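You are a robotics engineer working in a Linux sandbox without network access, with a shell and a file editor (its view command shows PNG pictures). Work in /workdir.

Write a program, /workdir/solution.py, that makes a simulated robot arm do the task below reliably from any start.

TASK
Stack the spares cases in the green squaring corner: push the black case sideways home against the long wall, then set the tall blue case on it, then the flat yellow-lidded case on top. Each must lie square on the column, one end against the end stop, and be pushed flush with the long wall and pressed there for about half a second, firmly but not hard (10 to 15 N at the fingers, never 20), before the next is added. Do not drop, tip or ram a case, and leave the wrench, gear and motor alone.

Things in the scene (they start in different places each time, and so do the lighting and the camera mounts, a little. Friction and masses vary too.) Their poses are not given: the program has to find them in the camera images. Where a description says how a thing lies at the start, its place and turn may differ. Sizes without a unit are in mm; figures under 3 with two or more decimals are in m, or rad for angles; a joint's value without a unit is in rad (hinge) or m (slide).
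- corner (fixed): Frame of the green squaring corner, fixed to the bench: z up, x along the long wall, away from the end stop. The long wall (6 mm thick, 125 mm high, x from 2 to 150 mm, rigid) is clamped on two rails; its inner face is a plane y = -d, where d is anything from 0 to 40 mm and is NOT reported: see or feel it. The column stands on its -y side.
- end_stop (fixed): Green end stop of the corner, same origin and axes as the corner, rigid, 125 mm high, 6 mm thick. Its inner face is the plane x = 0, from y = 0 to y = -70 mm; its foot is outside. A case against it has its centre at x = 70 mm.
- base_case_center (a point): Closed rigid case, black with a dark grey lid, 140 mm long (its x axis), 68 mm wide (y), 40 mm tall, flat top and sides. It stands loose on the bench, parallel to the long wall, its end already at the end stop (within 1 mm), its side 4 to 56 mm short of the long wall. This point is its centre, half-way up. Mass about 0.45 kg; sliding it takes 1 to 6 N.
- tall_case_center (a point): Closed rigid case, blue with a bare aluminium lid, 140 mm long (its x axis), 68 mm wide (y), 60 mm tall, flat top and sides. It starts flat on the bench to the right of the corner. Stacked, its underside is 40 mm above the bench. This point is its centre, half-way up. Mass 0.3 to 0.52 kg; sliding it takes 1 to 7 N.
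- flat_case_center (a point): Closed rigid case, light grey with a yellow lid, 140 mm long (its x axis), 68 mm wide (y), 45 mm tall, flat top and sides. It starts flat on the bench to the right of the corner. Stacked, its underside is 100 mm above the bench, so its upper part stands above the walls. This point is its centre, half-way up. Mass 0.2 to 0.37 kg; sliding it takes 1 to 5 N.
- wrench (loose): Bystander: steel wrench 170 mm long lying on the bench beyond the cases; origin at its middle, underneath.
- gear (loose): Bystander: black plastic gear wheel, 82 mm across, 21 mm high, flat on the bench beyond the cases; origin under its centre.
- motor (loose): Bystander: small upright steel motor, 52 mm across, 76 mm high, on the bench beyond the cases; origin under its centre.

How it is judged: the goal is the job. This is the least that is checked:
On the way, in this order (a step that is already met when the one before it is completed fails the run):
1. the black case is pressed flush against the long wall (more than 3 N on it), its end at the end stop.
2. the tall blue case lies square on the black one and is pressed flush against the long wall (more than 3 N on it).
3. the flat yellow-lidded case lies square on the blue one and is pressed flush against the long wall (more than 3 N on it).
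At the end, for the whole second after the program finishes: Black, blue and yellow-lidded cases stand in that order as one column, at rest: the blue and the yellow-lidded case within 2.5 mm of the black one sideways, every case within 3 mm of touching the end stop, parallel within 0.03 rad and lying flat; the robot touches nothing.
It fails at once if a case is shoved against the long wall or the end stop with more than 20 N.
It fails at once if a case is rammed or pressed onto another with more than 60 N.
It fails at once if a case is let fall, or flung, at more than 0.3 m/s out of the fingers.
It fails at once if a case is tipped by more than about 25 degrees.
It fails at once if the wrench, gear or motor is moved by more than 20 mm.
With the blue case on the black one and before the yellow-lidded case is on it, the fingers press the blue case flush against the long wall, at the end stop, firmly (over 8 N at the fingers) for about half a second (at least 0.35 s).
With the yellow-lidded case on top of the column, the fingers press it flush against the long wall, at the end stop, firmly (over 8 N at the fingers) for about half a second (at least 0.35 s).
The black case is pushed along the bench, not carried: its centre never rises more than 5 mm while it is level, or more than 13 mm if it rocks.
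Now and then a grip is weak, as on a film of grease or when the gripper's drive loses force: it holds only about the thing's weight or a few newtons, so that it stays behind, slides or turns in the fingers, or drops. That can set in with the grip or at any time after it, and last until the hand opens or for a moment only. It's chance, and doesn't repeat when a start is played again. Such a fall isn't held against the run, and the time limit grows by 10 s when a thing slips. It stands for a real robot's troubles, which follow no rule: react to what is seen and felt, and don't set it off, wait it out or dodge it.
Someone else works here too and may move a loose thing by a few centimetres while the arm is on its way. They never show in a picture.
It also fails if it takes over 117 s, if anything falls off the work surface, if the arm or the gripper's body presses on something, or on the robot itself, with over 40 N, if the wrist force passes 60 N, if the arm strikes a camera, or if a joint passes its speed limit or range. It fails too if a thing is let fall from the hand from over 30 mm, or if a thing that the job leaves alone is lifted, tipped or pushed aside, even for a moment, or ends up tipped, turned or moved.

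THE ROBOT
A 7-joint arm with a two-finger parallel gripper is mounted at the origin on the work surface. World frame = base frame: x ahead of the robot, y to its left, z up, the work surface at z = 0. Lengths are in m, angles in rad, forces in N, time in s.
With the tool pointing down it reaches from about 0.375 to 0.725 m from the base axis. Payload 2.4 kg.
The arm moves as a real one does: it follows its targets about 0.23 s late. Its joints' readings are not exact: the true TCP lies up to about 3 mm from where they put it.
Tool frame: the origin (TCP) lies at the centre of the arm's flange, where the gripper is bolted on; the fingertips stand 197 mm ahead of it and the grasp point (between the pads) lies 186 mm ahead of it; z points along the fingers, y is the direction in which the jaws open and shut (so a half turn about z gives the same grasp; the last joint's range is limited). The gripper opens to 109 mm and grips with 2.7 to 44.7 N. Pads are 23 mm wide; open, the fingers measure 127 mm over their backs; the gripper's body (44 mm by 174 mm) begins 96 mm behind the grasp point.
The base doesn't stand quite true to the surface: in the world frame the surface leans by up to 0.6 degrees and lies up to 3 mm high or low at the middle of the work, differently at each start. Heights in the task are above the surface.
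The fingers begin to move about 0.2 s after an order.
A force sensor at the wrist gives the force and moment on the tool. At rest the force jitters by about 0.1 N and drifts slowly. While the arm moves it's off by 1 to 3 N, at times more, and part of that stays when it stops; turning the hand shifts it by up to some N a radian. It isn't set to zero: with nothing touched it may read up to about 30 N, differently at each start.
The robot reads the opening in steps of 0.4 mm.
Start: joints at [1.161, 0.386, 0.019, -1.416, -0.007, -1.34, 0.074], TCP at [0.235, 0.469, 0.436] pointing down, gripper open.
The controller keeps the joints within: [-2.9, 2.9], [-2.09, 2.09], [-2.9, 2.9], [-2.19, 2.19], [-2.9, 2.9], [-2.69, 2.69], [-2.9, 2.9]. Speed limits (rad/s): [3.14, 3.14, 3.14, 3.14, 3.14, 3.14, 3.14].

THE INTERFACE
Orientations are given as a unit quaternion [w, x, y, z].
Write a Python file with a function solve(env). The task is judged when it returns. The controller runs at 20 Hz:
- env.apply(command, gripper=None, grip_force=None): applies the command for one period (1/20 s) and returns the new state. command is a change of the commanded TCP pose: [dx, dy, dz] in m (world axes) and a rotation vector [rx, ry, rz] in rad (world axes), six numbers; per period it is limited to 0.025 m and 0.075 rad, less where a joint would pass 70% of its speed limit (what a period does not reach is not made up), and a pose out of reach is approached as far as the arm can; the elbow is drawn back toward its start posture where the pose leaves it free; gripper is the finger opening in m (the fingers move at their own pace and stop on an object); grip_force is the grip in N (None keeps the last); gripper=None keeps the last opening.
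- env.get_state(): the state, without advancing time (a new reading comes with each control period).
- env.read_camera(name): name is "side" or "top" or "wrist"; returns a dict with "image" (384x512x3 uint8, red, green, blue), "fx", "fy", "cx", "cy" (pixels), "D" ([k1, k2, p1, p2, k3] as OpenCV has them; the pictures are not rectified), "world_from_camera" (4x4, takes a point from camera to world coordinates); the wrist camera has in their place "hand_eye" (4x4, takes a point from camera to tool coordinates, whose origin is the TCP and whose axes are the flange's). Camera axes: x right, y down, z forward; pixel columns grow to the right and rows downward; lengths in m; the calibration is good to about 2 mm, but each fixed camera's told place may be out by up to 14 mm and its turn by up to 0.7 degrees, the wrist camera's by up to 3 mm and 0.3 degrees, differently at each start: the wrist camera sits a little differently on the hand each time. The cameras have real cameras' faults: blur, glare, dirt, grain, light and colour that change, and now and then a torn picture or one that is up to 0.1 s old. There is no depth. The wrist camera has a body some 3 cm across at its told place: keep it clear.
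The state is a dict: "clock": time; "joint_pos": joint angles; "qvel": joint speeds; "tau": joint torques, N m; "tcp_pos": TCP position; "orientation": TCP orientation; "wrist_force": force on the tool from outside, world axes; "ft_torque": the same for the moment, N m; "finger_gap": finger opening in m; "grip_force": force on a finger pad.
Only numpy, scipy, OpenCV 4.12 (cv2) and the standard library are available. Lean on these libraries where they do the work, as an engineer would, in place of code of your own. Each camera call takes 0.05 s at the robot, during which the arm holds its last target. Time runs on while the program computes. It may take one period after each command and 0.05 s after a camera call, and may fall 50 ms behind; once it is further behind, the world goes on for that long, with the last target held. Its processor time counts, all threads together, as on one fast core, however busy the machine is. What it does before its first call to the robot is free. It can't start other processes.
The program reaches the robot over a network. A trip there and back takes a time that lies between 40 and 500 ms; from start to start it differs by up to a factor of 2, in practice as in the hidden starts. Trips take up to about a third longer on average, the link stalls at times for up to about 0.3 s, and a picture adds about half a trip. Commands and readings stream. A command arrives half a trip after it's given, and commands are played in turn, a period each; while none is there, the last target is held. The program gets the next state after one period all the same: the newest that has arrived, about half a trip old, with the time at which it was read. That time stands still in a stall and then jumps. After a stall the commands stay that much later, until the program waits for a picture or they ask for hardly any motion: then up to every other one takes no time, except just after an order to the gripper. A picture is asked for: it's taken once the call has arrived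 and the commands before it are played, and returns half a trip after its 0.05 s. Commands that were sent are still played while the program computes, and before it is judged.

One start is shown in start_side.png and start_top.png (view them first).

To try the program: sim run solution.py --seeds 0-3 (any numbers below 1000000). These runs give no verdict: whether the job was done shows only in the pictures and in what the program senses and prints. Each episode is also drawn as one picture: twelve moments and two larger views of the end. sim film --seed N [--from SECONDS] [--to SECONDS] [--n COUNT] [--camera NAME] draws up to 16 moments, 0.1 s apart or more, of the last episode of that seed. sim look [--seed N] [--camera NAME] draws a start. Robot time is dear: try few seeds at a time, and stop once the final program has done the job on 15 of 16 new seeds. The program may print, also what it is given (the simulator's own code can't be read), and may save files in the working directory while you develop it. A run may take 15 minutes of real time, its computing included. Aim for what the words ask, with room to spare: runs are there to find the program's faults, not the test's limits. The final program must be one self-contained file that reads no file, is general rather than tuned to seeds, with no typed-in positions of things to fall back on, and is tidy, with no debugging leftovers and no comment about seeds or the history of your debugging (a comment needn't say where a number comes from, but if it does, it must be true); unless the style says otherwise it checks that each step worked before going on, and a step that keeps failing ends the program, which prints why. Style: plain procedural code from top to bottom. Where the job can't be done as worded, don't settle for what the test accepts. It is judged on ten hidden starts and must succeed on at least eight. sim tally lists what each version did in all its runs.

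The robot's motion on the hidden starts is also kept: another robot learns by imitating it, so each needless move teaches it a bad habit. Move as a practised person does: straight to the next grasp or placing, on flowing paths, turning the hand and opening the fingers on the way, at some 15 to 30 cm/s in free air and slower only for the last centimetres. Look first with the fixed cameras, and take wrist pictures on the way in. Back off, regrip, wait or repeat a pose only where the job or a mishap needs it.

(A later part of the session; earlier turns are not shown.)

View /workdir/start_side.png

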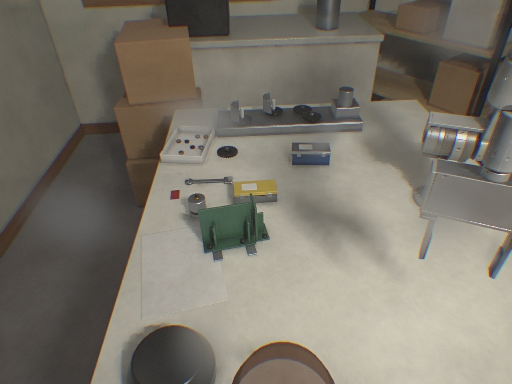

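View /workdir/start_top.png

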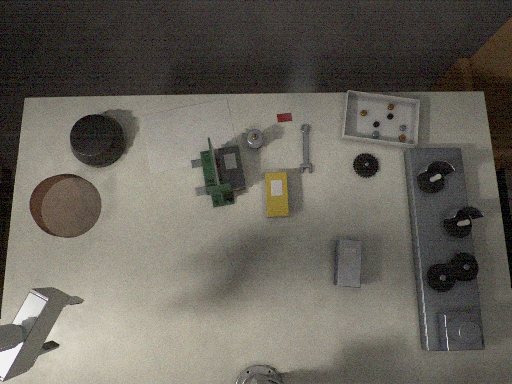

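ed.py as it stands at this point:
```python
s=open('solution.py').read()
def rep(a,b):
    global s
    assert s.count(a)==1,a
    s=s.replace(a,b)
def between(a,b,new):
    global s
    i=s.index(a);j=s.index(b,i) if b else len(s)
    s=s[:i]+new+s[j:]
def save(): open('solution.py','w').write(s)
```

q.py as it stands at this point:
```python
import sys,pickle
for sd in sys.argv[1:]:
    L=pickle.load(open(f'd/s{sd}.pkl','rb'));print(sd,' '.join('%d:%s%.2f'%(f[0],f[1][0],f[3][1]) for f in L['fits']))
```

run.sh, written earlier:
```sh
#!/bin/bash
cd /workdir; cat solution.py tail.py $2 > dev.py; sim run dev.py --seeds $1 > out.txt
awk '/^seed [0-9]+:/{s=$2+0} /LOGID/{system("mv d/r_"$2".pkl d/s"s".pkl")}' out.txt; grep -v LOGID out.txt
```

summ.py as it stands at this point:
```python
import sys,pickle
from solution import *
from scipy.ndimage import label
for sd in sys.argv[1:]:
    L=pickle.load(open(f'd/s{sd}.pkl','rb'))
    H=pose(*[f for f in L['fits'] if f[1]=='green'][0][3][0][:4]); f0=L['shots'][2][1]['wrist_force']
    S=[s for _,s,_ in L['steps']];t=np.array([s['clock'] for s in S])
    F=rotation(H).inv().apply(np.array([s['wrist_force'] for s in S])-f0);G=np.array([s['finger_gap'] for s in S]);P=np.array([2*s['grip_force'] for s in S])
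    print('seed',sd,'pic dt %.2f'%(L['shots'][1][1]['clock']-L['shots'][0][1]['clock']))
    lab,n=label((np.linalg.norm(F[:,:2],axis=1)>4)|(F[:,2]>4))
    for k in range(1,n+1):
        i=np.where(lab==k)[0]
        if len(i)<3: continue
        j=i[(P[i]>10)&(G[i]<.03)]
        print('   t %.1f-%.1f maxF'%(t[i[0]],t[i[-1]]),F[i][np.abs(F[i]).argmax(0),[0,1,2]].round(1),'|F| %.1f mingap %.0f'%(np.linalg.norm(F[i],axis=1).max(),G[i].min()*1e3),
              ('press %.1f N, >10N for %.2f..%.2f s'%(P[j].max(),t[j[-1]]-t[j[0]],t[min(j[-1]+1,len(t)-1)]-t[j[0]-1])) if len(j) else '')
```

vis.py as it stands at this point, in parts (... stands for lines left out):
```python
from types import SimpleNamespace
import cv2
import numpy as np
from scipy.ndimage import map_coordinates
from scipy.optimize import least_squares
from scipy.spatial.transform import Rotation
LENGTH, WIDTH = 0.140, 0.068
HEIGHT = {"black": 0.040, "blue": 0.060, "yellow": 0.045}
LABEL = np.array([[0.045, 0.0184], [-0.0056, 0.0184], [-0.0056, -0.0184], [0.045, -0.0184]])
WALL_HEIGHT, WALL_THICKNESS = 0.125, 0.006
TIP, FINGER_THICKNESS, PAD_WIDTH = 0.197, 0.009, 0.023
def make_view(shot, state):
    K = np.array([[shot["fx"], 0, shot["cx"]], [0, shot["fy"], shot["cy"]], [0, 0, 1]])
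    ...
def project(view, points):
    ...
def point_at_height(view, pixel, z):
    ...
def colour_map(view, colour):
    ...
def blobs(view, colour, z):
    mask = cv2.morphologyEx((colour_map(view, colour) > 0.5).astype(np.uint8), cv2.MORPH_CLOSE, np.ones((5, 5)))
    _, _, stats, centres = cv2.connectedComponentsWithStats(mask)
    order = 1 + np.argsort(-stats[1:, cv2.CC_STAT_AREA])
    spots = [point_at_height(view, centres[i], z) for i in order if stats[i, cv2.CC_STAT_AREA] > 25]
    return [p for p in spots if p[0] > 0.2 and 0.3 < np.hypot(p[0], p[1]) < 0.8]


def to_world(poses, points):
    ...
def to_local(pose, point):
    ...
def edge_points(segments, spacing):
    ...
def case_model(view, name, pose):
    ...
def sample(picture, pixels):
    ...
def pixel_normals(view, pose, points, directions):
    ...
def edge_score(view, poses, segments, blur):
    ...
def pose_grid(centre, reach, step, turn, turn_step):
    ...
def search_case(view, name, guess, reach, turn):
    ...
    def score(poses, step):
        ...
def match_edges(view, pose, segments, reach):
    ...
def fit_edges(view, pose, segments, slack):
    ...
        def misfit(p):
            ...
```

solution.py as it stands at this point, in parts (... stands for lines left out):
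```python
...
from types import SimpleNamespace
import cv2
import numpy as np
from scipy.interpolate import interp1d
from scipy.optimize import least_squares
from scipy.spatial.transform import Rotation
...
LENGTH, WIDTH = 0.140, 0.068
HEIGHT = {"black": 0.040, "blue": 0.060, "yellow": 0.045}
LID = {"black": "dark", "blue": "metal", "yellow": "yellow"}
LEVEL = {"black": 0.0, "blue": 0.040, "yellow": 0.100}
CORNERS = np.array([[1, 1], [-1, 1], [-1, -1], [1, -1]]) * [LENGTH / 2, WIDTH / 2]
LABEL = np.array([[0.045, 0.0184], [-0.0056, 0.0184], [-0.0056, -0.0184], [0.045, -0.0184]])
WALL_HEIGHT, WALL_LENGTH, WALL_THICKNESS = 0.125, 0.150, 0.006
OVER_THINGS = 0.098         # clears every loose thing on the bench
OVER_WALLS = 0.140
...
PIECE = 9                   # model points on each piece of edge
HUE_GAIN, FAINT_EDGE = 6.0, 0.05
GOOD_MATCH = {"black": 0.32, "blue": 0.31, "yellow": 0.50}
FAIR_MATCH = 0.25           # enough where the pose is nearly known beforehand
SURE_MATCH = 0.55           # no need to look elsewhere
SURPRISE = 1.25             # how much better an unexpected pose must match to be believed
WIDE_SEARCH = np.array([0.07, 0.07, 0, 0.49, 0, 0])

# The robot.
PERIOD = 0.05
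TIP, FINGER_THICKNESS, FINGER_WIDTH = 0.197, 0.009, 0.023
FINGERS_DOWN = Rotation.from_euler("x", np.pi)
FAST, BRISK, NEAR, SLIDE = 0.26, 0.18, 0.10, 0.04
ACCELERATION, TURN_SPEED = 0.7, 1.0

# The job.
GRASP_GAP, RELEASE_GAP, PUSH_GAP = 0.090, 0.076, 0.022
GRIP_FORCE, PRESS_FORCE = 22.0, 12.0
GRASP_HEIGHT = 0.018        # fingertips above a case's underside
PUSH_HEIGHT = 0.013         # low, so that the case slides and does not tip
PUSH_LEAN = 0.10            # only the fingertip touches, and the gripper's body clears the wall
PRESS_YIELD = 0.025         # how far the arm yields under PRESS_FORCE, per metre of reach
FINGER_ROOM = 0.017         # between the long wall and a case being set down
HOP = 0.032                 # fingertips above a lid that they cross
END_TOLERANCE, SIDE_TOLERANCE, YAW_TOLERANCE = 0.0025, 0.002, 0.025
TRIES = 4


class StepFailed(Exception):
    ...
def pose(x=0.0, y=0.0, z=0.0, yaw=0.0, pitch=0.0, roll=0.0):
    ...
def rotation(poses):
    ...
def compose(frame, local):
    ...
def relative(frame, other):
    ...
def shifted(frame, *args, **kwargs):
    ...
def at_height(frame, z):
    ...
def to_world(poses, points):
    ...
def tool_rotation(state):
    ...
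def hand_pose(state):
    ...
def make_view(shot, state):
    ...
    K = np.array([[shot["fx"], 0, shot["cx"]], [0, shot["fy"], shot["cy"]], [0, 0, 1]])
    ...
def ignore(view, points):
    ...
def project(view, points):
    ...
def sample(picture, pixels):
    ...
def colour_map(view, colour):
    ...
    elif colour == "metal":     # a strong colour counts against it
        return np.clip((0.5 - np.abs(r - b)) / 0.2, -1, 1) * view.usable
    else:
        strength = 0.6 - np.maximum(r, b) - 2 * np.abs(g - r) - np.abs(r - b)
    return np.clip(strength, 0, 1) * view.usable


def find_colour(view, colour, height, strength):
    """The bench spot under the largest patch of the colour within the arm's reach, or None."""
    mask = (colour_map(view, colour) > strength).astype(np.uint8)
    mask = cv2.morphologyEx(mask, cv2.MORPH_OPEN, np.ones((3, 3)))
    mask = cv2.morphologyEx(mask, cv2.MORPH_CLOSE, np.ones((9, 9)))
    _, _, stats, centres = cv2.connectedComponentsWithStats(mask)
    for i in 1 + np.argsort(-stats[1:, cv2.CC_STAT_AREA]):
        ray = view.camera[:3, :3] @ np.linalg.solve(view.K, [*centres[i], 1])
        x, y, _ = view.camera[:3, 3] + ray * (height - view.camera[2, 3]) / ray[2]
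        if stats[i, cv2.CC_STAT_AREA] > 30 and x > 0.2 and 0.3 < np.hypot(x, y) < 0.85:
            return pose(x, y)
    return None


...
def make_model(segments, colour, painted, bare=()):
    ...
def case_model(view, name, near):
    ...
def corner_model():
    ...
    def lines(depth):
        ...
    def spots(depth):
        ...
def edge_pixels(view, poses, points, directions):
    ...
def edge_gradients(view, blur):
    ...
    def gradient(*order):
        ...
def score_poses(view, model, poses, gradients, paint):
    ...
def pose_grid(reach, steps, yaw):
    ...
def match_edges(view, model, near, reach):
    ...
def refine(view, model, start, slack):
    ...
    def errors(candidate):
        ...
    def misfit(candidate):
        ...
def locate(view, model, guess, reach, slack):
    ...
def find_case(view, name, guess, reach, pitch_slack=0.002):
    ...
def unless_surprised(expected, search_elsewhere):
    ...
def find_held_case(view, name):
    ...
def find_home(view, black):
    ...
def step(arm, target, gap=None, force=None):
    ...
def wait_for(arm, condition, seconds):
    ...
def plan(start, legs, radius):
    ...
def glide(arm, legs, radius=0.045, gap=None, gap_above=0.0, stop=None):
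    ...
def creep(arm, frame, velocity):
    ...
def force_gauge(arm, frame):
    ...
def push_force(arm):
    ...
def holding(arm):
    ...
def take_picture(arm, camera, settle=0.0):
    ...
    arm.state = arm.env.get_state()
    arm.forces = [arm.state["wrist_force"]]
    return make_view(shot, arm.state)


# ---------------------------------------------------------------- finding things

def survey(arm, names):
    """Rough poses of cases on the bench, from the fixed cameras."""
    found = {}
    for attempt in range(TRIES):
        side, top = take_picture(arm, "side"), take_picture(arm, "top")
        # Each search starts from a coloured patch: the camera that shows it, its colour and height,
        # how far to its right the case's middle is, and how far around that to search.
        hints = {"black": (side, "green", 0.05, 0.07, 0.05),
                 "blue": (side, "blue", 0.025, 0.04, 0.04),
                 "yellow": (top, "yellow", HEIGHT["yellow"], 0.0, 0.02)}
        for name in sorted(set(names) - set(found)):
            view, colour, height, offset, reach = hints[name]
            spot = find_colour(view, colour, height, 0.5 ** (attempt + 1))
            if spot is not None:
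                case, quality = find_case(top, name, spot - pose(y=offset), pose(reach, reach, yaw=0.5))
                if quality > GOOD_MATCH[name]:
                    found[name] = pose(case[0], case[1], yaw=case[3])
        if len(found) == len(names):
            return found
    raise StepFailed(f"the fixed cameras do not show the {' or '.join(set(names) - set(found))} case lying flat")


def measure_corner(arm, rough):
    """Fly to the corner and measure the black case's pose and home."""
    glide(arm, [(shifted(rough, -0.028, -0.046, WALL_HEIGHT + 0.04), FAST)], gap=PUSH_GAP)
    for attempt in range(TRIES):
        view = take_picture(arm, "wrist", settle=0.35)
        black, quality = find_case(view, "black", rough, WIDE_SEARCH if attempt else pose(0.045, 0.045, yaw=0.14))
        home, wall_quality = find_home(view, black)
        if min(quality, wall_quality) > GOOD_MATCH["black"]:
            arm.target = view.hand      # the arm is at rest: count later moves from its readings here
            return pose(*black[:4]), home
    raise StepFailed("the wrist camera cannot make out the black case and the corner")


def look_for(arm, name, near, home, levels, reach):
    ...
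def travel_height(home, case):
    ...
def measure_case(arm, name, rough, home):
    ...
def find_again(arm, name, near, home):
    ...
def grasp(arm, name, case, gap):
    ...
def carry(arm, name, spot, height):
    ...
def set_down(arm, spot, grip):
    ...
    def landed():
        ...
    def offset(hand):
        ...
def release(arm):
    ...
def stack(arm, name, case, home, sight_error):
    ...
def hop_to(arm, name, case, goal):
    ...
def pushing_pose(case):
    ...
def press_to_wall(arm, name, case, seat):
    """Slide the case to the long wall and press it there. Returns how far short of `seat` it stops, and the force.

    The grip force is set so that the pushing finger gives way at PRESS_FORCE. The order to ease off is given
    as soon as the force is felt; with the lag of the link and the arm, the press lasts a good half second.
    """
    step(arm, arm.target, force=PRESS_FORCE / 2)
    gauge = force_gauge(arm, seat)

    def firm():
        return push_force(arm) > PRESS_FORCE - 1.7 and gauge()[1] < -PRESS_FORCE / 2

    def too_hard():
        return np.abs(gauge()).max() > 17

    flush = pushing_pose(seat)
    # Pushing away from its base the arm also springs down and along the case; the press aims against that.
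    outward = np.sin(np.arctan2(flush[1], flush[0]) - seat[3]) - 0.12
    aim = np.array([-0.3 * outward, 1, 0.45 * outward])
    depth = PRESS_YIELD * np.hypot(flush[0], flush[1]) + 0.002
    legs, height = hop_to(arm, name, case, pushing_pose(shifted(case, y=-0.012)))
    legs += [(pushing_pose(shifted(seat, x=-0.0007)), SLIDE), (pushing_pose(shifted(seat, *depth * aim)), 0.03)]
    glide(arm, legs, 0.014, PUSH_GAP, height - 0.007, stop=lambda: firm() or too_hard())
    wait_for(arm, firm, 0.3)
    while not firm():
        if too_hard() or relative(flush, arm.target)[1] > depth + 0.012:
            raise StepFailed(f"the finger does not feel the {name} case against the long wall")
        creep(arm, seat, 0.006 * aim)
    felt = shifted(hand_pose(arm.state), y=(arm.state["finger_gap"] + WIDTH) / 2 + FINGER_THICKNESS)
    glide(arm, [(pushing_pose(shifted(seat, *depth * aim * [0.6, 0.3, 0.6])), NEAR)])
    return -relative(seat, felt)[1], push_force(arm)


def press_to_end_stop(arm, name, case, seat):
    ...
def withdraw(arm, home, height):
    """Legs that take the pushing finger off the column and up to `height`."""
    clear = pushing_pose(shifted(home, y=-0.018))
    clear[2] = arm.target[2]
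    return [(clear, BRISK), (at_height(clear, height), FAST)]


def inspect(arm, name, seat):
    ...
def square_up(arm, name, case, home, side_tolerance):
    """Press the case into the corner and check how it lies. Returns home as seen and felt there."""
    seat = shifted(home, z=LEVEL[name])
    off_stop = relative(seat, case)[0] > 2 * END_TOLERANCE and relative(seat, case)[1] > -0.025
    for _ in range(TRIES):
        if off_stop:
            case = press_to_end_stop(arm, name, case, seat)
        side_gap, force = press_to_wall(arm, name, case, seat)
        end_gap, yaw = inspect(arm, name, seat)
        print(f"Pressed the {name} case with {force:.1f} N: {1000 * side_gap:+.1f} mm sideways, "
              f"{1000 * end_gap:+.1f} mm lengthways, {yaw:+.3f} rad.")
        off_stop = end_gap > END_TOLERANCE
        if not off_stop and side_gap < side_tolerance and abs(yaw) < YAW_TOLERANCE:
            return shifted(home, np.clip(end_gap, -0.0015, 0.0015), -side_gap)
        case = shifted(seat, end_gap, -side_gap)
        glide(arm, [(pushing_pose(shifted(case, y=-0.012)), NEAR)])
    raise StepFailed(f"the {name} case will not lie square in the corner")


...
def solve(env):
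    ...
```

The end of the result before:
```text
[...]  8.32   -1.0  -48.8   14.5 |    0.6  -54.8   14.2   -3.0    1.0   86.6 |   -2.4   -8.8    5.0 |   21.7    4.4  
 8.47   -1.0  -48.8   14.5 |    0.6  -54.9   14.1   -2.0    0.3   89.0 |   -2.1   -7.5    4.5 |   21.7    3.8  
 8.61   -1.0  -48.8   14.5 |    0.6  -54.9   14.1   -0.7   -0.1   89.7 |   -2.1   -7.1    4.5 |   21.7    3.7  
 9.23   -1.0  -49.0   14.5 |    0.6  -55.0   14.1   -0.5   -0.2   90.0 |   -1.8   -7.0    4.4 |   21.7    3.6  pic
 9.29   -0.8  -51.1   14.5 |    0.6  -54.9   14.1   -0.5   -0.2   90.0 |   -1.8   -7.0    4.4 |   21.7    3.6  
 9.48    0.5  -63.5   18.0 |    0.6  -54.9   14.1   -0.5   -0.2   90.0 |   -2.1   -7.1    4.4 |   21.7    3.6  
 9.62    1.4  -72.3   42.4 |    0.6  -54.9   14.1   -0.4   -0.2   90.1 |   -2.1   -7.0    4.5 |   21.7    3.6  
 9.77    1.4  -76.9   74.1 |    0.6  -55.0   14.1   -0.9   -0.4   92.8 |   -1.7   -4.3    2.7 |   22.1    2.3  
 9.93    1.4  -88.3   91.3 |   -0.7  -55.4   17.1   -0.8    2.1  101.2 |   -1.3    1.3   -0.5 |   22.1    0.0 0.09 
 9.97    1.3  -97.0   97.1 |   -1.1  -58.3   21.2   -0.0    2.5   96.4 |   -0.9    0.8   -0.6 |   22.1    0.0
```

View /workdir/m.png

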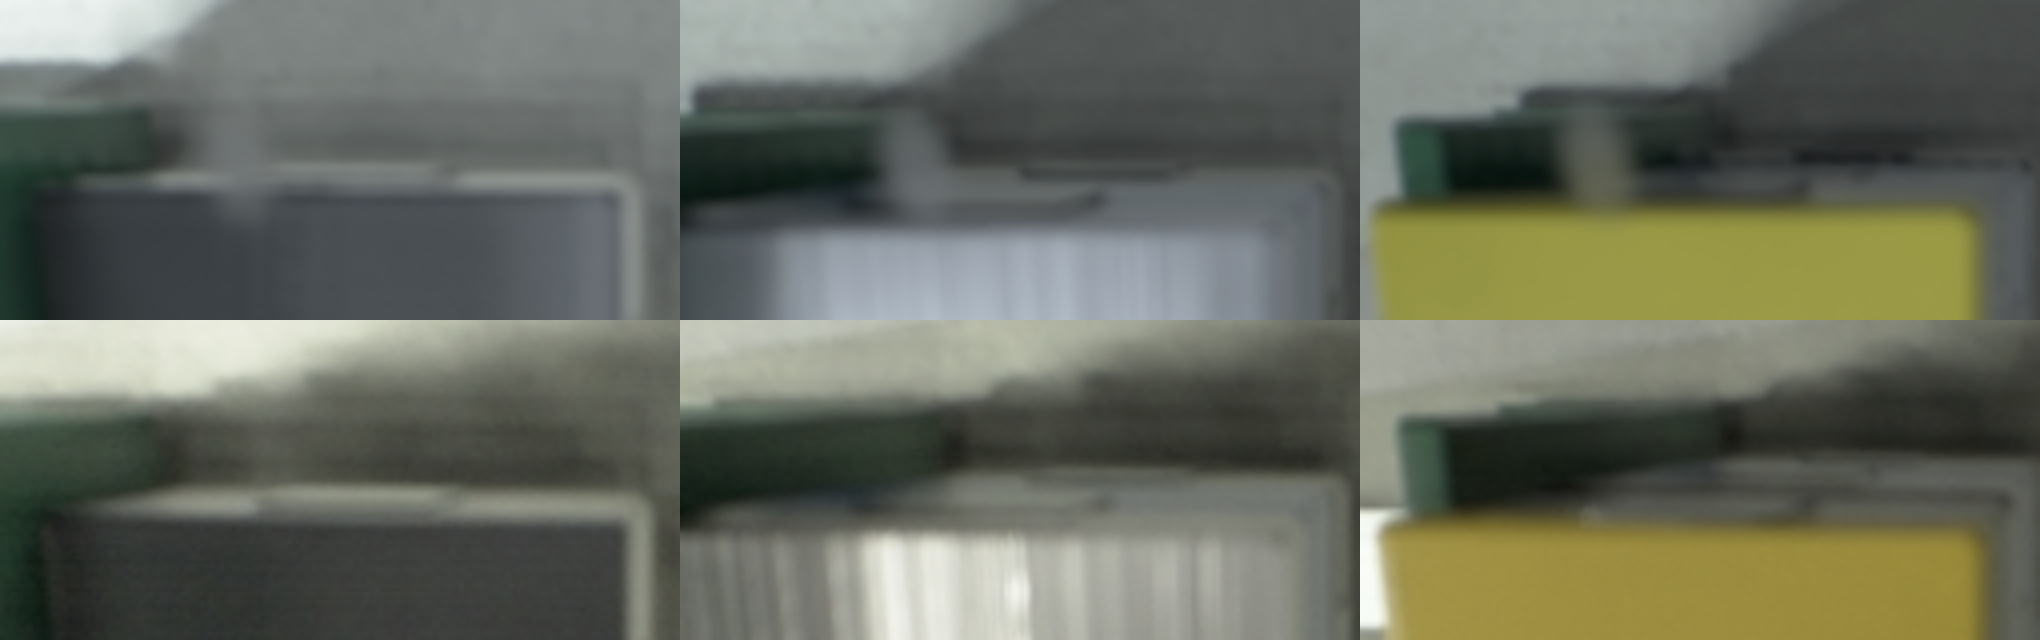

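```bash
cd /workdir; cat > drag.py <<'E'
import sys,pickle
from solution import *
from scipy.ndimage import label
for sd in sys.argv[1:]:
    L=pickle.load(open(f'd/s{sd}.pkl','rb'));H=pose(*[f for f in L['fits'] if f[1]=='green'][0][3][0][:4])
    S=[s for _,s,_ in L['steps']];P=np.array([2*s['grip_force']*(s['finger_gap']<.03) for s in S]);X=np.array([relative(H,hand_pose(s))[0]*1e3 for s in S])
    lab,n=label(P>.3);o=[]
    for k in range(1,n+1):
        i=np.where(lab==k)[0]
        if P[i].max()>10: e=i[P[i]>2][-1];o.append('first %.1f min %.1f firm %.1f end %.1f maxafter %.1f'%(X[i[0]],X[i[0]:e+1].min(),X[i[P[i]>10][0]],X[e],X[i[P[i]>10][0]:i[-1]+1].max()))
    print(sd,' | '.join(o))
E
python3 drag.py 17 18 19 100 101; python3 - <<'E'
from ed import *
between("    legs += [(pushing_pose(shifted(seat, x=-0.0007))","    glide(arm, legs, 0.014, PUSH_GAP, height - 0.007, stop","""    legs += [(shifted(flush, x=-DRIFT), SLIDE), (pushing_pose(shifted(seat, *depth * aim - [DRIFT, 0, 0])), 0.03)]
""")
rep("shifted(seat, *depth * aim * [0.6, 0.3, 0.6])","shifted(seat, *depth * aim * [0.6, 0.25, 0.6] - [2 * DRIFT, 0, 0])")
rep("FINGER_ROOM = 0.017 ","DRIFT = 0.0013              # towards the end stop as a press goes on, so as never to drag a case off it\nFINGER_ROOM = 0.017 ")
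rep("    clear = pushing_pose(shifted(home, y=-0.018))\n    clear[2] = arm.target[2]\n","    clear = arm.target + pose(*rotation(home).apply([-3 * DRIFT, -0.024, 0]))\n")
rep("shifted(home, np.clip(end_gap, -0.0015, 0.0015), -side_gap)","shifted(home, y=-side_gap)")
rep("Returns home as seen and felt there.","Returns home as felt there.")
save()
E
awk 'length>120{print FILENAME": "FNR}' solution.py; ./run.sh 19; ./run.sh 100;  ./run.sh 103;python3 summ.py 19 100 103; python3 drag.py 19 100 103
```

```text
17 first 2.0 min 0.6 firm 1.1 end 1.3 maxafter 1.3 | first 0.9 min 0.4 firm 1.0 end 1.7 maxafter 1.7 | first 1.0 min 0.0 firm 0.5 end 2.2 maxafter 2.3
18 first 0.6 min -0.9 firm -0.7 end -0.5 maxafter -0.4 | first -0.2 min -0.9 firm -0.9 end -0.7 maxafter -0.6 | first 0.0 min -0.9 firm -0.9 end -0.6 maxafter -0.6
19 first -0.5 min -0.8 firm -0.7 end 0.4 maxafter 0.4 | first -0.3 min -0.6 firm -0.5 end 0.2 maxafter 0.2 | first -0.6 min -0.8 firm -0.2 end 0.5 maxafter 0.5
100 first -0.5 min -0.7 firm -0.4 end 0.7 maxafter 0.7 | first 0.6 min 0.6 firm 1.5 end 2.7 maxafter 2.7 | first 1.2 min 0.7 firm 1.4 end 2.7 maxafter 2.8
101 first 0.0 min -0.5 firm -0.5 end -0.3 maxafter -0.3 | first -0.5 min -1.0 firm -1.0 end -0.8 maxafter -0.8 | first -0.5 min -1.0 firm -1.0 end -0.9 maxafter -0.9
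seed 19: ran (45.01 s, 1.64 s of it while the program computed)
  peaks (forces smoothed over 0.04 s; joint_speed as a share of its limit): {'wrist_N': 12.94, 'joint_speed': 0.18}
  printed:
    Pressed the black case with 11.7 N: +2.5 mm sideways, -0.5 mm lengthways, +0.000 rad.
    Pressed the blue case with 11.7 N: +0.3 mm sideways, -2.1 mm lengthways, -0.006 rad.
    Pressed the yellow case with 11.8 N: +0.7 mm sideways, -0.9 mm lengthways, -0.004 rad.
    The three cases are stacked in the corner.
seed 19 drawn, picture: /workdir/pics/film_42_19.png
1 run
seed 100: ran (42.55 s, 1.62 s of it while the program computed)
  peaks (forces smoothed over 0.04 s; joint_speed as a share of its limit): {'wrist_N': 13.3, 'joint_speed': 0.32}
  printed:
    Pressed the black case with 12.1 N: +1.0 mm sideways, -0.3 mm lengthways, +0.004 rad.
    Pressed the blue case with 11.9 N: -0.0 mm sideways, -1.0 mm lengthways, +0.016 rad.
    Pressed the yellow case with 11.9 N: -0.1 mm sideways, +0.1 mm lengthways, +0.006 rad.
    The three cases are stacked in the corner.
seed 100 drawn, picture: /workdir/pics/film_43_100.png
1 run
seed 103: ran (43.72 s, 1.69 s of it while the program computed)
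  peaks (forces smoothed over 0.04 s; joint_speed as a share of its limit): {'wrist_N': 13.19, 'joint_speed': 0.19}; upsets: ['tall_case was moved 18 mm at 10.8 s']
  printed:
    Pressed the black case with 12.1 N: -0.5 mm sideways, +0.3 mm lengthways, +0.001 rad.
    Pressed the blue case with 11.9 N: -0.0 mm sideways, -1.4 mm lengthways, -0.005 rad.
    Pressed the yellow case with 11.9 N: -0.0 mm sideways, +0.6 mm lengthways, +0.008 rad.
    The three cases are stacked in the corner.
seed 103 drawn, picture: /workdir/pics/film_44_103.png
1 run
seed 19 pic dt 0.45
   t 7.1-9.0 maxF [  2.7 -12.6  -5.8] |F| 13.9 mingap 13 press 11.9 N, >10N for 0.46..1.12 s
   t 14.0-14.5 maxF [-0.5  0.8 12.3] |F| 12.3 mingap 68 
   t 20.3-21.3 maxF [ 3.5 -2.1 11. ] |F| 11.3 mingap 68 
   t 24.5-26.2 maxF [  3.6 -12.7  -3.9] |F| 13.2 mingap 17 press 11.9 N, >10N for 0.38..1.11 s
   t 31.4-31.8 maxF [ 0.7  0.9 10.7] |F| 10.8 mingap 68 
   t 37.1-38.3 maxF [ 7.7 -1.8 10.5] |F| 10.7 mingap 68 
   t 41.3-43.0 maxF [  2.8 -12.7  -2.9] |F| 12.8 mingap 16 press 12.0 N, >10N for 0.43..1.16 s
seed 100 pic dt 0.43
   t 7.3-9.2 maxF [ -1.2 -12.6   2.9] |F| 12.7 mingap 14 press 12.1 N, >10N for 0.49..1.20 s
   t 13.5-13.7 maxF [0.7 0.3 5.2] |F| 5.3 mingap 68 
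   t 18.0-19.3 maxF [ 5.7 -1.7 12.8] |F| 12.9 mingap 68 
   t 22.7-24.5 maxF [  1.5 -12.    2.8] |F| 12.0 mingap 17 press 12.0 N, >10N for 0.54..1.23 s
   t 29.4-29.6 maxF [ 1.1 -0.8  5.1] |F| 5.3 mingap 68 
   t 34.5-35.5 maxF [ 6.2 -1.3 11.1] |F| 11.6 mingap 68 
   t 38.7-40.5 maxF [  2.2 -12.5   2.2] |F| 12.5 mingap 17 press 12.1 N, >10N for 0.53..1.20 s
seed 103 pic dt 0.31
   t 7.0-8.7 maxF [  1.9 -12.3  -3.5] |F| 12.3 mingap 18 press 12.1 N, >10N for 0.51..1.15 s
   t 14.3-14.7 maxF [-2.   2.1 13.2] |F| 13.5 mingap 68 
   t 21.2-22.4 maxF [ 5.5 -0.8 11. ] |F| 11.2 mingap 68 
   t 25.5-27.1 maxF [  1.2 -11.9   3.2] |F| 11.9 mingap 18 press 12.0 N, >10N for 0.49..1.05 s
   t 31.4-31.5 maxF [-0.6  0.5  6.5] |F| 6.6 mingap 68 
   t 36.0-37.2 maxF [ 5.4 -0.8 12.2] |F| 12.5 mingap 68 
   t 40.3-41.8 maxF [ -2.5 -12.2   2. ] |F| 12.4 mingap 19 press 12.1 N, >10N for 0.50..1.02 s
19 first -0.8 min -1.5 firm -1.4 end -1.5 maxafter -1.4 | first -0.3 min -1.1 firm -1.1 end -1.1 maxafter -1.0 | first -0.9 min -5.0 firm -1.1 end -5.0 maxafter -1.1
100 first -0.6 min -1.6 firm -1.2 end -1.6 maxafter -1.1 | first -1.1 min -1.5 firm -0.8 end -1.5 maxafter -0.8 | first -1.1 min -1.1 firm -0.8 end -1.0 maxafter -0.7
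103 first 0.1 min -3.3 firm -0.9 end -3.3 maxafter -0.8 | first -0.1 min -1.4 firm -1.0 end -1.1 maxafter -1.0 | first -1.3 min -1.5 firm -1.3 end -1.5 maxafter -0.8
```

```bash
cd /workdir; python3 - <<'E'
import ast,re
s=open('solution.py').read();t=ast.parse(s)
names=[n.name for n in t.body if isinstance(n,ast.FunctionDef)]+re.findall(r'\b[A-Z_]{3,}\b',s)
print('unused:',{n for n in names if len(re.findall(r'\b'+n+r'\b',s))<2})
E
sim run solution.py --seeds 200-207
```

```text
unused: {'MORPH_OPEN', 'MORPH_CLOSE', 'INTER_LINEAR'}
seed 200: ran (47.91 s, 2.09 s of it while the program computed)
  peaks (forces smoothed over 0.04 s; joint_speed as a share of its limit): {'wrist_N': 12.93, 'joint_speed': 0.17}
  printed:
    Pressed the black case with 11.9 N: +3.0 mm sideways, -0.3 mm lengthways, -0.009 rad.
    The fingers have no hold on the blue case; looking for it again.
    Pressed the blue case with 11.9 N: +0.0 mm sideways, -1.6 mm lengthways, -0.004 rad.
    Pressed the yellow case with 11.9 N: +0.0 mm sideways, -0.4 mm lengthways, -0.008 rad.
    The three cases are stacked in the corner.
seed 201: ran (40.53 s, 1.65 s of it while the program computed)
  peaks (forces smoothed over 0.04 s; joint_speed as a share of its limit): {'wrist_N': 17.3, 'joint_speed': 0.25}
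  printed:
    Pressed the black case with 12.8 N: +1.3 mm sideways, +0.1 mm lengthways, +0.000 rad.
    Pressed the blue case with 12.0 N: +0.2 mm sideways, -1.5 mm lengthways, +0.016 rad.
    Pressed the yellow case with 12.1 N: +0.5 mm sideways, -0.2 mm lengthways, +0.005 rad.
    The three cases are stacked in the corner.
seed 202: ran (42.69 s, 1.68 s of it while the program computed)
  peaks (forces smoothed over 0.04 s; joint_speed as a share of its limit): {'wrist_N': 20.55, 'joint_speed': 0.17}
  printed:
    Pressed the black case with 12.3 N: +1.6 mm sideways, -0.5 mm lengthways, +0.005 rad.
    Pressed the blue case with 12.8 N: +0.0 mm sideways, -0.1 mm lengthways, +0.020 rad.
    Pressed the yellow case with 12.4 N: +0.0 mm sideways, -0.1 mm lengthways, +0.004 rad.
    The three cases are stacked in the corner.
seed 203: ran (41.83 s, 1.74 s of it while the program computed)
  peaks (forces smoothed over 0.04 s; joint_speed as a share of its limit): {'wrist_N': 15.34, 'joint_speed': 0.22}; upsets: ['tall_case was moved 23 mm at 5.7 s']
  printed:
    Pressed the black case with 12.3 N: +1.1 mm sideways, -0.2 mm lengthways, -0.000 rad.
    Pressed the blue case with 12.0 N: -0.1 mm sideways, -1.3 mm lengthways, -0.007 rad.
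    Pressed the yellow case with 12.0 N: -0.4 mm sideways, -0.4 mm lengthways, +0.004 rad.
    The three cases are stacked in the corner.
seed 204: ran (40.14 s, 1.52 s of it while the program computed)
  peaks (forces smoothed over 0.04 s; joint_speed as a share of its limit): {'wrist_N': 16.08, 'joint_speed': 0.26}
  printed:
    Pressed the black case with 12.1 N: +2.2 mm sideways, +0.5 mm lengthways, -0.000 rad.
    Pressed the blue case with 11.8 N: +0.2 mm sideways, +0.3 mm lengthways, +0.007 rad.
    Pressed the yellow case with 11.9 N: +0.4 mm sideways, +0.5 mm lengthways, +0.003 rad.
    The three cases are stacked in the corner.
seed 205: ran (5.13 s, 0.76 s of it while the program computed)
  peaks (forces smoothed over 0.04 s; joint_speed as a share of its limit): {'wrist_N': 0.09, 'joint_speed': 0.0}
  printed:
    Stopped: the fixed cameras do not show the blue case lying flat.
seed 206: ran (39.09 s, 1.57 s of it while the program computed)
  peaks (forces smoothed over 0.04 s; joint_speed as a share of its limit): {'wrist_N': 16.82, 'joint_speed': 0.27}; upsets: ['tall_case was moved 22 mm at 10.1 s']
  printed:
    Pressed the black case with 12.9 N: +1.8 mm sideways, -0.2 mm lengthways, +0.007 rad.
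    Pressed the blue case with 12.0 N: -0.0 mm sideways, -2.2 mm lengthways, +0.010 rad.
    Pressed the yellow case with 12.0 N: -0.1 mm sideways, -0.9 mm lengthways, +0.003 rad.
    The three cases are stacked in the corner.
seed 207: ran (40.88 s, 1.49 s of it while the program computed)
  peaks (forces smoothed over 0.04 s; joint_speed as a share of its limit): {'wrist_N': 18.47, 'joint_speed': 0.23}; upsets: ['tall_case was moved 16 mm at 3.4 s']
  printed:
    Pressed the black case with 12.7 N: +2.9 mm sideways, -0.7 mm lengthways, +0.000 rad.
    Pressed the blue case with 12.4 N: -0.0 mm sideways, -0.8 mm lengthways, -0.003 rad.
    Pressed the yellow case with 12.4 N: -0.1 mm sideways, +0.5 mm lengthways, -0.000 rad.
    The three cases are stacked in the corner.
seed 200 drawn, picture: /workdir/pics/film_52_200.png
seed 201 drawn, picture: /workdir/pics/film_52_201.png
seed 202 drawn, picture: /workdir/pics/film_52_202.png
seed 203 drawn, picture: /workdir/pics/film_52_203.png
seed 204 drawn, picture: /workdir/pics/film_52_204.png
seed 205 drawn, picture: /workdir/pics/film_52_205.png
seed 206 drawn, picture: /workdir/pics/film_52_206.png
seed 207 drawn, picture: /workdir/pics/film_52_207.png
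8 run
```

```bash
cd /workdir; ./run.sh 205; python3 q.py 205; python3 - <<'E'
import pickle
from solution import *
L=pickle.load(open('d/s205.pkl','rb'));a,b=L['shots'][:2];v=make_view(*a)
print([find_colour(v,'blue',.025,k) for k in (.5,.25,.1)],[f[3] for f in L['fits'][:3]])
cm=(np.dstack([colour_map(v,c) for c in('blue','green','yellow')])*255).astype(np.uint8)
cv2.imwrite('m.png',np.hstack([a[0]['image'][...,::-1],cm,b[0]['image'][...,::-1]]))
E
```

View /workdir/m.png

```text
seed 205: ran (5.13 s, 0.72 s of it while the program computed)
  peaks (forces smoothed over 0.04 s; joint_speed as a share of its limit): {'wrist_N': 0.09, 'joint_speed': 0.0}
  printed:
    Stopped: the fixed cameras do not show the blue case lying flat.
seed 205 drawn, picture: /workdir/pics/film_53_205.png
1 run
205 1:d0.59 1:y0.80 3:m0.20 5:m0.22 7:m0.24
[None, array([0.789983  , 0.22592152, 0.        , 0.        , 0.        ,
       0.        ]), array([ 0.34197101, -0.62332515,  0.        ,  0.        ,  0.        ,
        0.        ])] [(array([ 7.09988561e-01,  1.23715667e-01, -1.64687792e-03, -1.52361031e-01,
        1.94505308e-04, -1.07797453e-04]), np.float64(0.588217278593234)), (array([ 4.85956603e-01, -7.45213538e-02, -1.32050829e-03, -3.37131937e-01,
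        4.05594508e-05,  7.60963089e-06]), np.float64(0.7976765790497385)), (array([ 7.43223420e-01,  1.80591148e-01,  1.01853650e-04, -1.96138488e-01,
       -2.12535581e-04, -5.85419928e-04]), np.float64(0.19504143864838497))]
```

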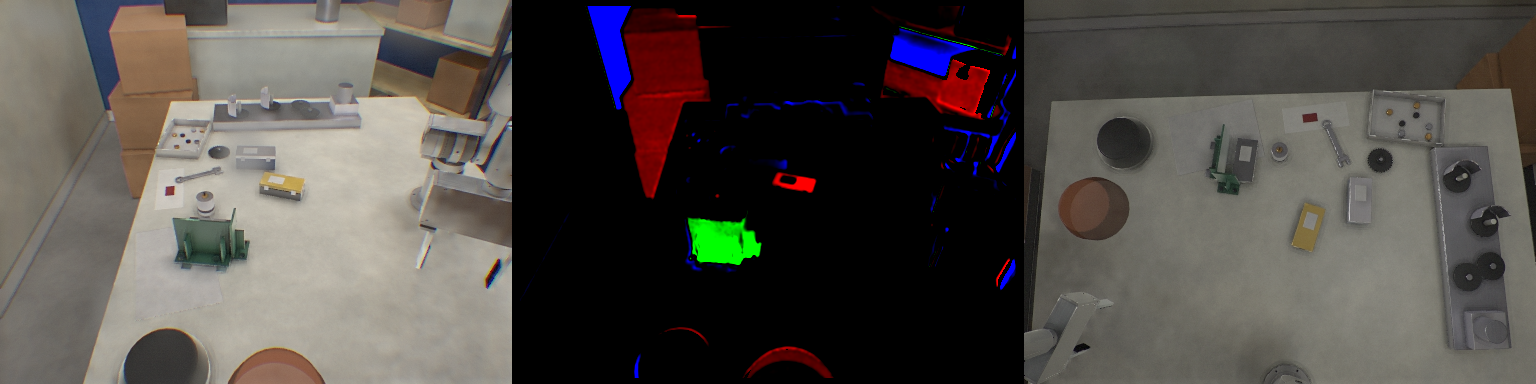

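```bash
cd /workdir; mkdir -p lk; for s in 205 $(seq 300 389); do cp $(sim look --seed $s --camera top | awk '{print $2}') lk/$s.png; done; cat > mot.py <<'E'
import pickle,glob,sys
from solution import *
from multiprocessing import Pool
cal=pickle.load(open('d/s205.pkl','rb'))['shots'][1][0]
def f(fn):
    v=make_view({**cal,'image':cv2.imread(fn)[...,::-1].copy()},None)
    g=find_colour(v,'green',.06,.3)
    if g is None: return None
    b,q=find_case(v,'black',g+pose(.06,-.05),pose(.06,.05,yaw=.42))
    r,gg,bb=cv2.split(cv2.GaussianBlur(v.log,(0,0),1));m=(r-bb);m=(m-cv2.medianBlur(m,5)*0-cv2.morphologyEx(m,cv2.MORPH_OPEN,np.ones((7,7))))*(gg-bb>.08)
    X,Y=np.meshgrid(np.arange(.6,.85,.002),np.arange(-.1,.15,.002));P=np.dstack([X,Y,X*0+.072]);k=sample(m.astype(np.float32),project(v,P)).argmax()
    M=pose(X.flat[k],Y.flat[k]);return [int(fn[3:6]),q,*b[:2]*1e3,*M[:2]*1e3,*relative(b,M)[:2]*1e3,*(b-g)[:2]*1e3]
R=Pool(4).map(f,sorted(glob.glob('lk/*.png')));print(sum(r is None for r in R));R=np.array([r for r in R if r])
np.set_printoptions(precision=2,suppress=True,linewidth=200);d=np.hypot(np.maximum(abs(R[:,6])-12,0),np.maximum(-R[:,7]-34,0))-26
print(np.c_[R,d][np.argsort(d)][:16]);print(R.min(0),R.max(0),np.sort(R[:,1])[:8])
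E
OMP_NUM_THREADS=1 python3 mot.py
```

```text
3
[[ 333.      0.6   701.75  111.04  720.     16.      8.79  -96.38   55.49  -53.23   36.38]
 [ 205.      0.59  709.91  123.66  730.     10.     36.9  -109.37   47.34  -64.41   53.37]
 [ 301.      0.44  653.35   85.71  780.     60.    118.18  -52.29   60.11  -67.54   81.74]
 [ 353.      0.5   698.91  179.08  784.     58.     71.95 -129.32   64.8   -57.86   86.61]
 [ 316.      0.54  637.88   92.11  760.     22.    119.74  -74.09   48.53  -62.62   88.96]
 [ 303.      0.52  602.44   74.77  734.     66.    131.54    9.05   30.36  -80.68   93.54]
 [ 356.      0.63  647.5    62.75  776.     30.    131.95  -13.24   39.44  -58.64   93.95]
 [ 379.      0.48  690.59  184.94  752.     40.     73.97 -138.95   46.43  -51.04   95.88]
 [ 327.      0.53  625.89   61.38  756.     16.    136.37  -19.76   31.17  -66.97   98.37]
 [ 380.      0.47  595.35  176.11  704.     58.     88.67 -133.76   56.42  -50.11   99.82]
 [ 369.      0.59  706.69   81.74  846.     82.    137.92   19.66   39.66  -88.29   99.92]
 [ 387.      0.59  612.74  116.7   758.     70.    135.49  -70.16   50.66  -58.56  102.67]
 [ 315.      0.54  644.41  115.6   758.      0.    105.02 -123.44   51.32  -66.33  103.04]
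 [ 332.      0.5   655.08  194.2   752.     60.     89.27 -139.41   56.93  -52.08  104.69]
 [ 358.      0.56  641.76  135.05  768.     18.    114.08 -128.93   55.56  -44.75  113.4 ]
 [ 328.      0.64  614.85   87.02  764.      4.    144.62  -90.68   41.07  -72.52  118.22]]
[ 205.      0.17  457.1    48.97  600.   -100.      8.79 -338.37   -2.64 -100.75] [389.     0.7  709.91 318.51 846.    82.   315.04  22.49  89.08 -35.63] [0.17 0.17 0.24 0.38 0.4  0.42 0.42 0.43]
```

```bash
cd /workdir; python3 - <<'E'
import cv2,numpy as np
I=[cv2.resize(cv2.imread(f'lk/{s}.png')[100:240,170:330],None,fx=3,fy=3,interpolation=cv2.INTER_CUBIC) for s in (333,205,301,303,369,353)]
cv2.imwrite('m.png',np.vstack([np.hstack(I[:3]),np.hstack(I[3:])]))
E
```

View /workdir/m.png

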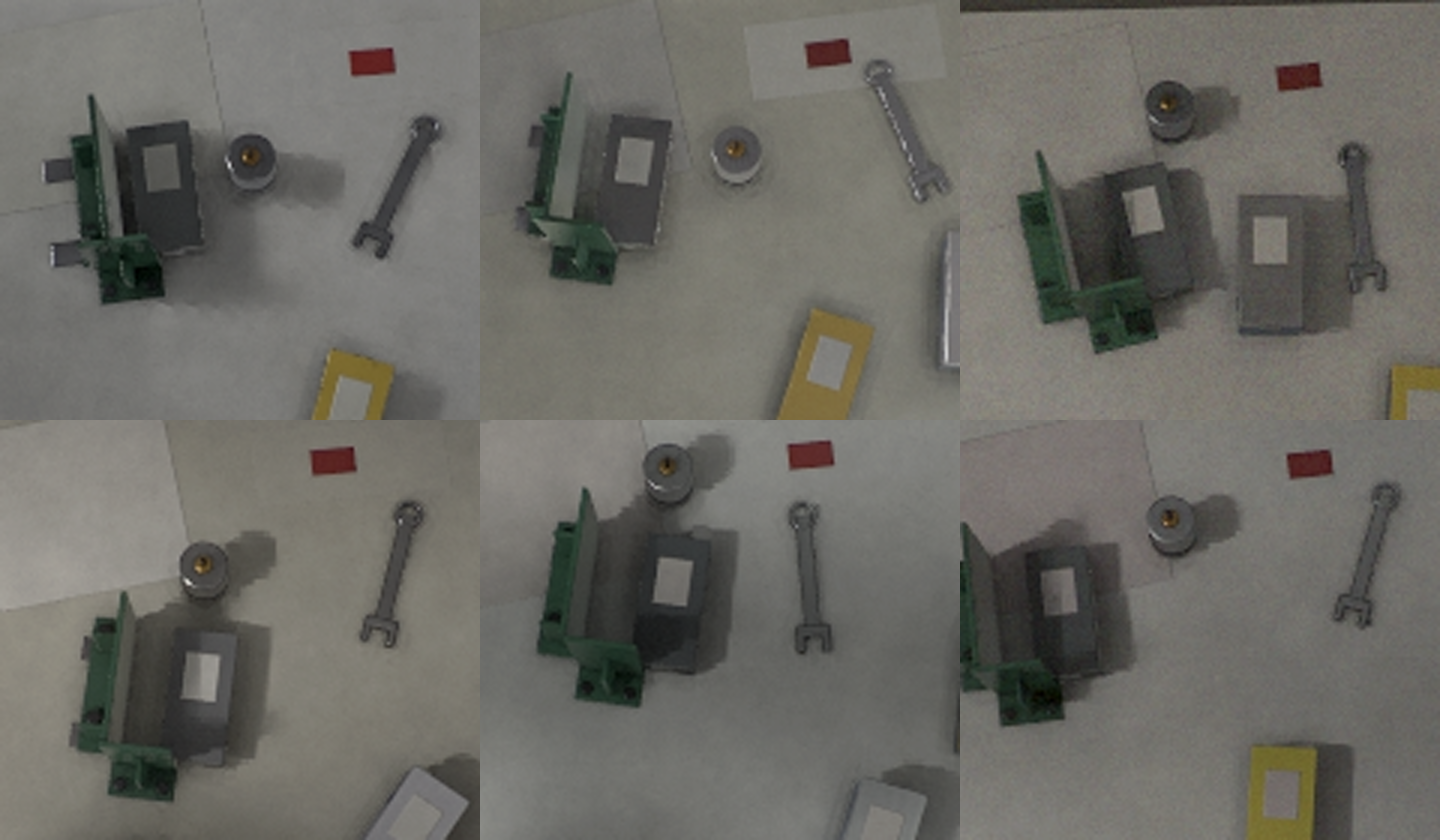

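```bash
cd /workdir; python3 - <<'E'
from ed import *
rep("0.090, 0.076, 0.022","0.090, 0.076, 0.016")
rep("flush[1]) + 0.002","flush[1]) + 0.001")
rep("hop_to(arm, name, case, pushing_pose(shifted(case, y=-0.012)))","hop_to(arm, name, case, pushing_pose(shifted(case, y=-0.010)))")
rep("[-3 * DRIFT, -0.024, 0]","[-3 * DRIFT, -0.021, 0]")
rep("def find_colour(view, colour, height, strength):","def find_colour(view, colour, height):")
rep("(colour_map(view, colour) > strength)","(colour_map(view, colour) > 0.5)")
rep("PERIOD = 0.05\n","PERIOD = 0.05\nMIN_REACH, MAX_REACH = 0.375, 0.725\n")
between("def survey(","def measure_corner",'''def find_by_colour(name, side, top):
    """A case's rough pose, sought in the top picture near a coloured patch that gives it away, or None."""
    # The picture that shows the patch, its colour and height, how far to its right the case's middle is,
    # and how far around that to search.
    view, colour, height, offset, reach = {"black": (side, "green", 0.05, 0.07, 0.05),
                                           "blue": (side, "blue", 0.025, 0.04, 0.04),
                                           "yellow": (top, "yellow", HEIGHT["yellow"], 0.0, 0.03)}[name]
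    spot = find_colour(view, colour, height)
    if spot is None:
        return None
    case, quality = find_case(top, name, spot - pose(y=offset), pose(reach, reach, yaw=0.5))
    return at_height(case, 0) if quality > 1.2 * GOOD_MATCH[name] else None


def find_by_shape(name, side, top, others):
    """A case's rough pose, sought all over the bench except where the `others` lie, or None."""
    middle, reach = pose((MAX_REACH + MIN_REACH) / 2), pose((MAX_REACH - MIN_REACH) / 2, 0.4, yaw=0.35)
    best, best_quality = None, GOOD_MATCH[name]
    for view in [top] if name == "black" else [top, side]:     # the corner hides the black case from the side
        for other, where in others.items():
            ignore(view, to_world(where, np.c_[1.1 * CORNERS, np.full(4, HEIGHT[other])]))
        case, quality = find_case(view, name, middle, reach)
        if quality > best_quality:
            best, best_quality = at_height(case, 0), quality
        if quality > 1.2 * GOOD_MATCH[name]:
            break
    return best


def survey(arm, names):
    """Rough poses of cases on the bench, from the fixed cameras: by colour, or by shape where glare hides it."""
    found = {}
    for attempt in range(TRIES):
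        side, top = take_picture(arm, "side"), take_picture(arm, "top")
        for name in names:
            if name not in found:
                case = find_by_shape(name, side, top, found) if attempt % 2 else find_by_colour(name, side, top)
                if case is not None:
                    found[name] = case
        if len(found) == len(names):
            return found
    raise StepFailed(f"the fixed cameras do not show the {' or '.join(set(names) - set(found))} case lying flat")


''')
save()
E
cat > t3.py <<'E'
import pickle,glob,time
from solution import *
from multiprocessing import Pool
cv2.setNumThreads(1)
def f(fn):
    L=pickle.load(open(fn,'rb'));V=lambda:[make_view(*s) for s in L['shots'][:2]]
    F={n:find_by_colour(n,*V()) for n in HEIGHT};o=[fn,[n for n in F if F[n] is None]];F={k:v for k,v in F.items() if v is not None}
    e=lambda n,r: None if r is None else (round(np.linalg.norm((r-F[n])[:2])*1e3) if n in F else r[:4].round(2))
    t=time.process_time()
    for n in ('black','blue'): o.append(e(n,find_by_shape(n,*V(),{k:v for k,v in F.items() if k!=n})))
    o.append('%.1fs | top blanked:'%((time.process_time()-t)/2))
    for n in ('blue','yellow'):
        s,t=V()
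        if n in F: ignore(t,to_world(F[n],np.c_[1.3*CORNERS,np.full(4,HEIGHT[n])]))
        o.append(e(n,find_by_shape(n,s,t,{k:v for k,v in F.items() if k!=n})))
    return o
for r in Pool(4).map(f,sorted(glob.glob('d/s*.pkl'))):print(*r)
E
OMP_NUM_THREADS=1 python3 t3.py
```

```text
d/s0.pkl [] 0 1 3.1s | top blanked: 14 15
d/s1.pkl [] 0 0 3.1s | top blanked: 24 19
d/s10.pkl [] 0 1 3.1s | top blanked: 14 12
d/s100.pkl [] 1 0 3.0s | top blanked: 21 None
d/s101.pkl [] 0 1 3.1s | top blanked: 19 11
d/s103.pkl [] 0 29 4.8s | top blanked: 29 16
d/s11.pkl [] 0 1 3.0s | top blanked: 32 None
d/s12.pkl [] 0 1 3.1s | top blanked: 26 16
d/s13.pkl [] 0 1 3.1s | top blanked: 29 26
d/s14.pkl [] 0 1 3.2s | top blanked: 22 21
d/s15.pkl [] 0 1 3.0s | top blanked: 12 None
d/s16.pkl [] 0 0 3.0s | top blanked: 19 24
d/s17.pkl [] 0 0 2.9s | top blanked: 36 30
d/s18.pkl [] 0 0 2.9s | top blanked: 13 15
d/s19.pkl [] 0 0 3.1s | top blanked: 16 None
d/s2.pkl [] 1 0 3.1s | top blanked: 20 17
d/s205.pkl ['blue'] 0 [ 0.56 -0.24  0.   -0.11] 3.1s | top blanked: [ 0.56 -0.24  0.   -0.11] 10
d/s3.pkl [] 0 1 3.0s | top blanked: 4 None
d/s5.pkl [] 0 1 3.1s | top blanked: 7 5
d/s6.pkl [] 0 0 2.9s | top blanked: 4 3
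d/s7.pkl [] 1 0 3.3s | top blanked: 6 8
d/s8.pkl [] 1 0 3.0s | top blanked: 23 17
d/s9.pkl [] 1 0 2.9s | top blanked: 22 28
```

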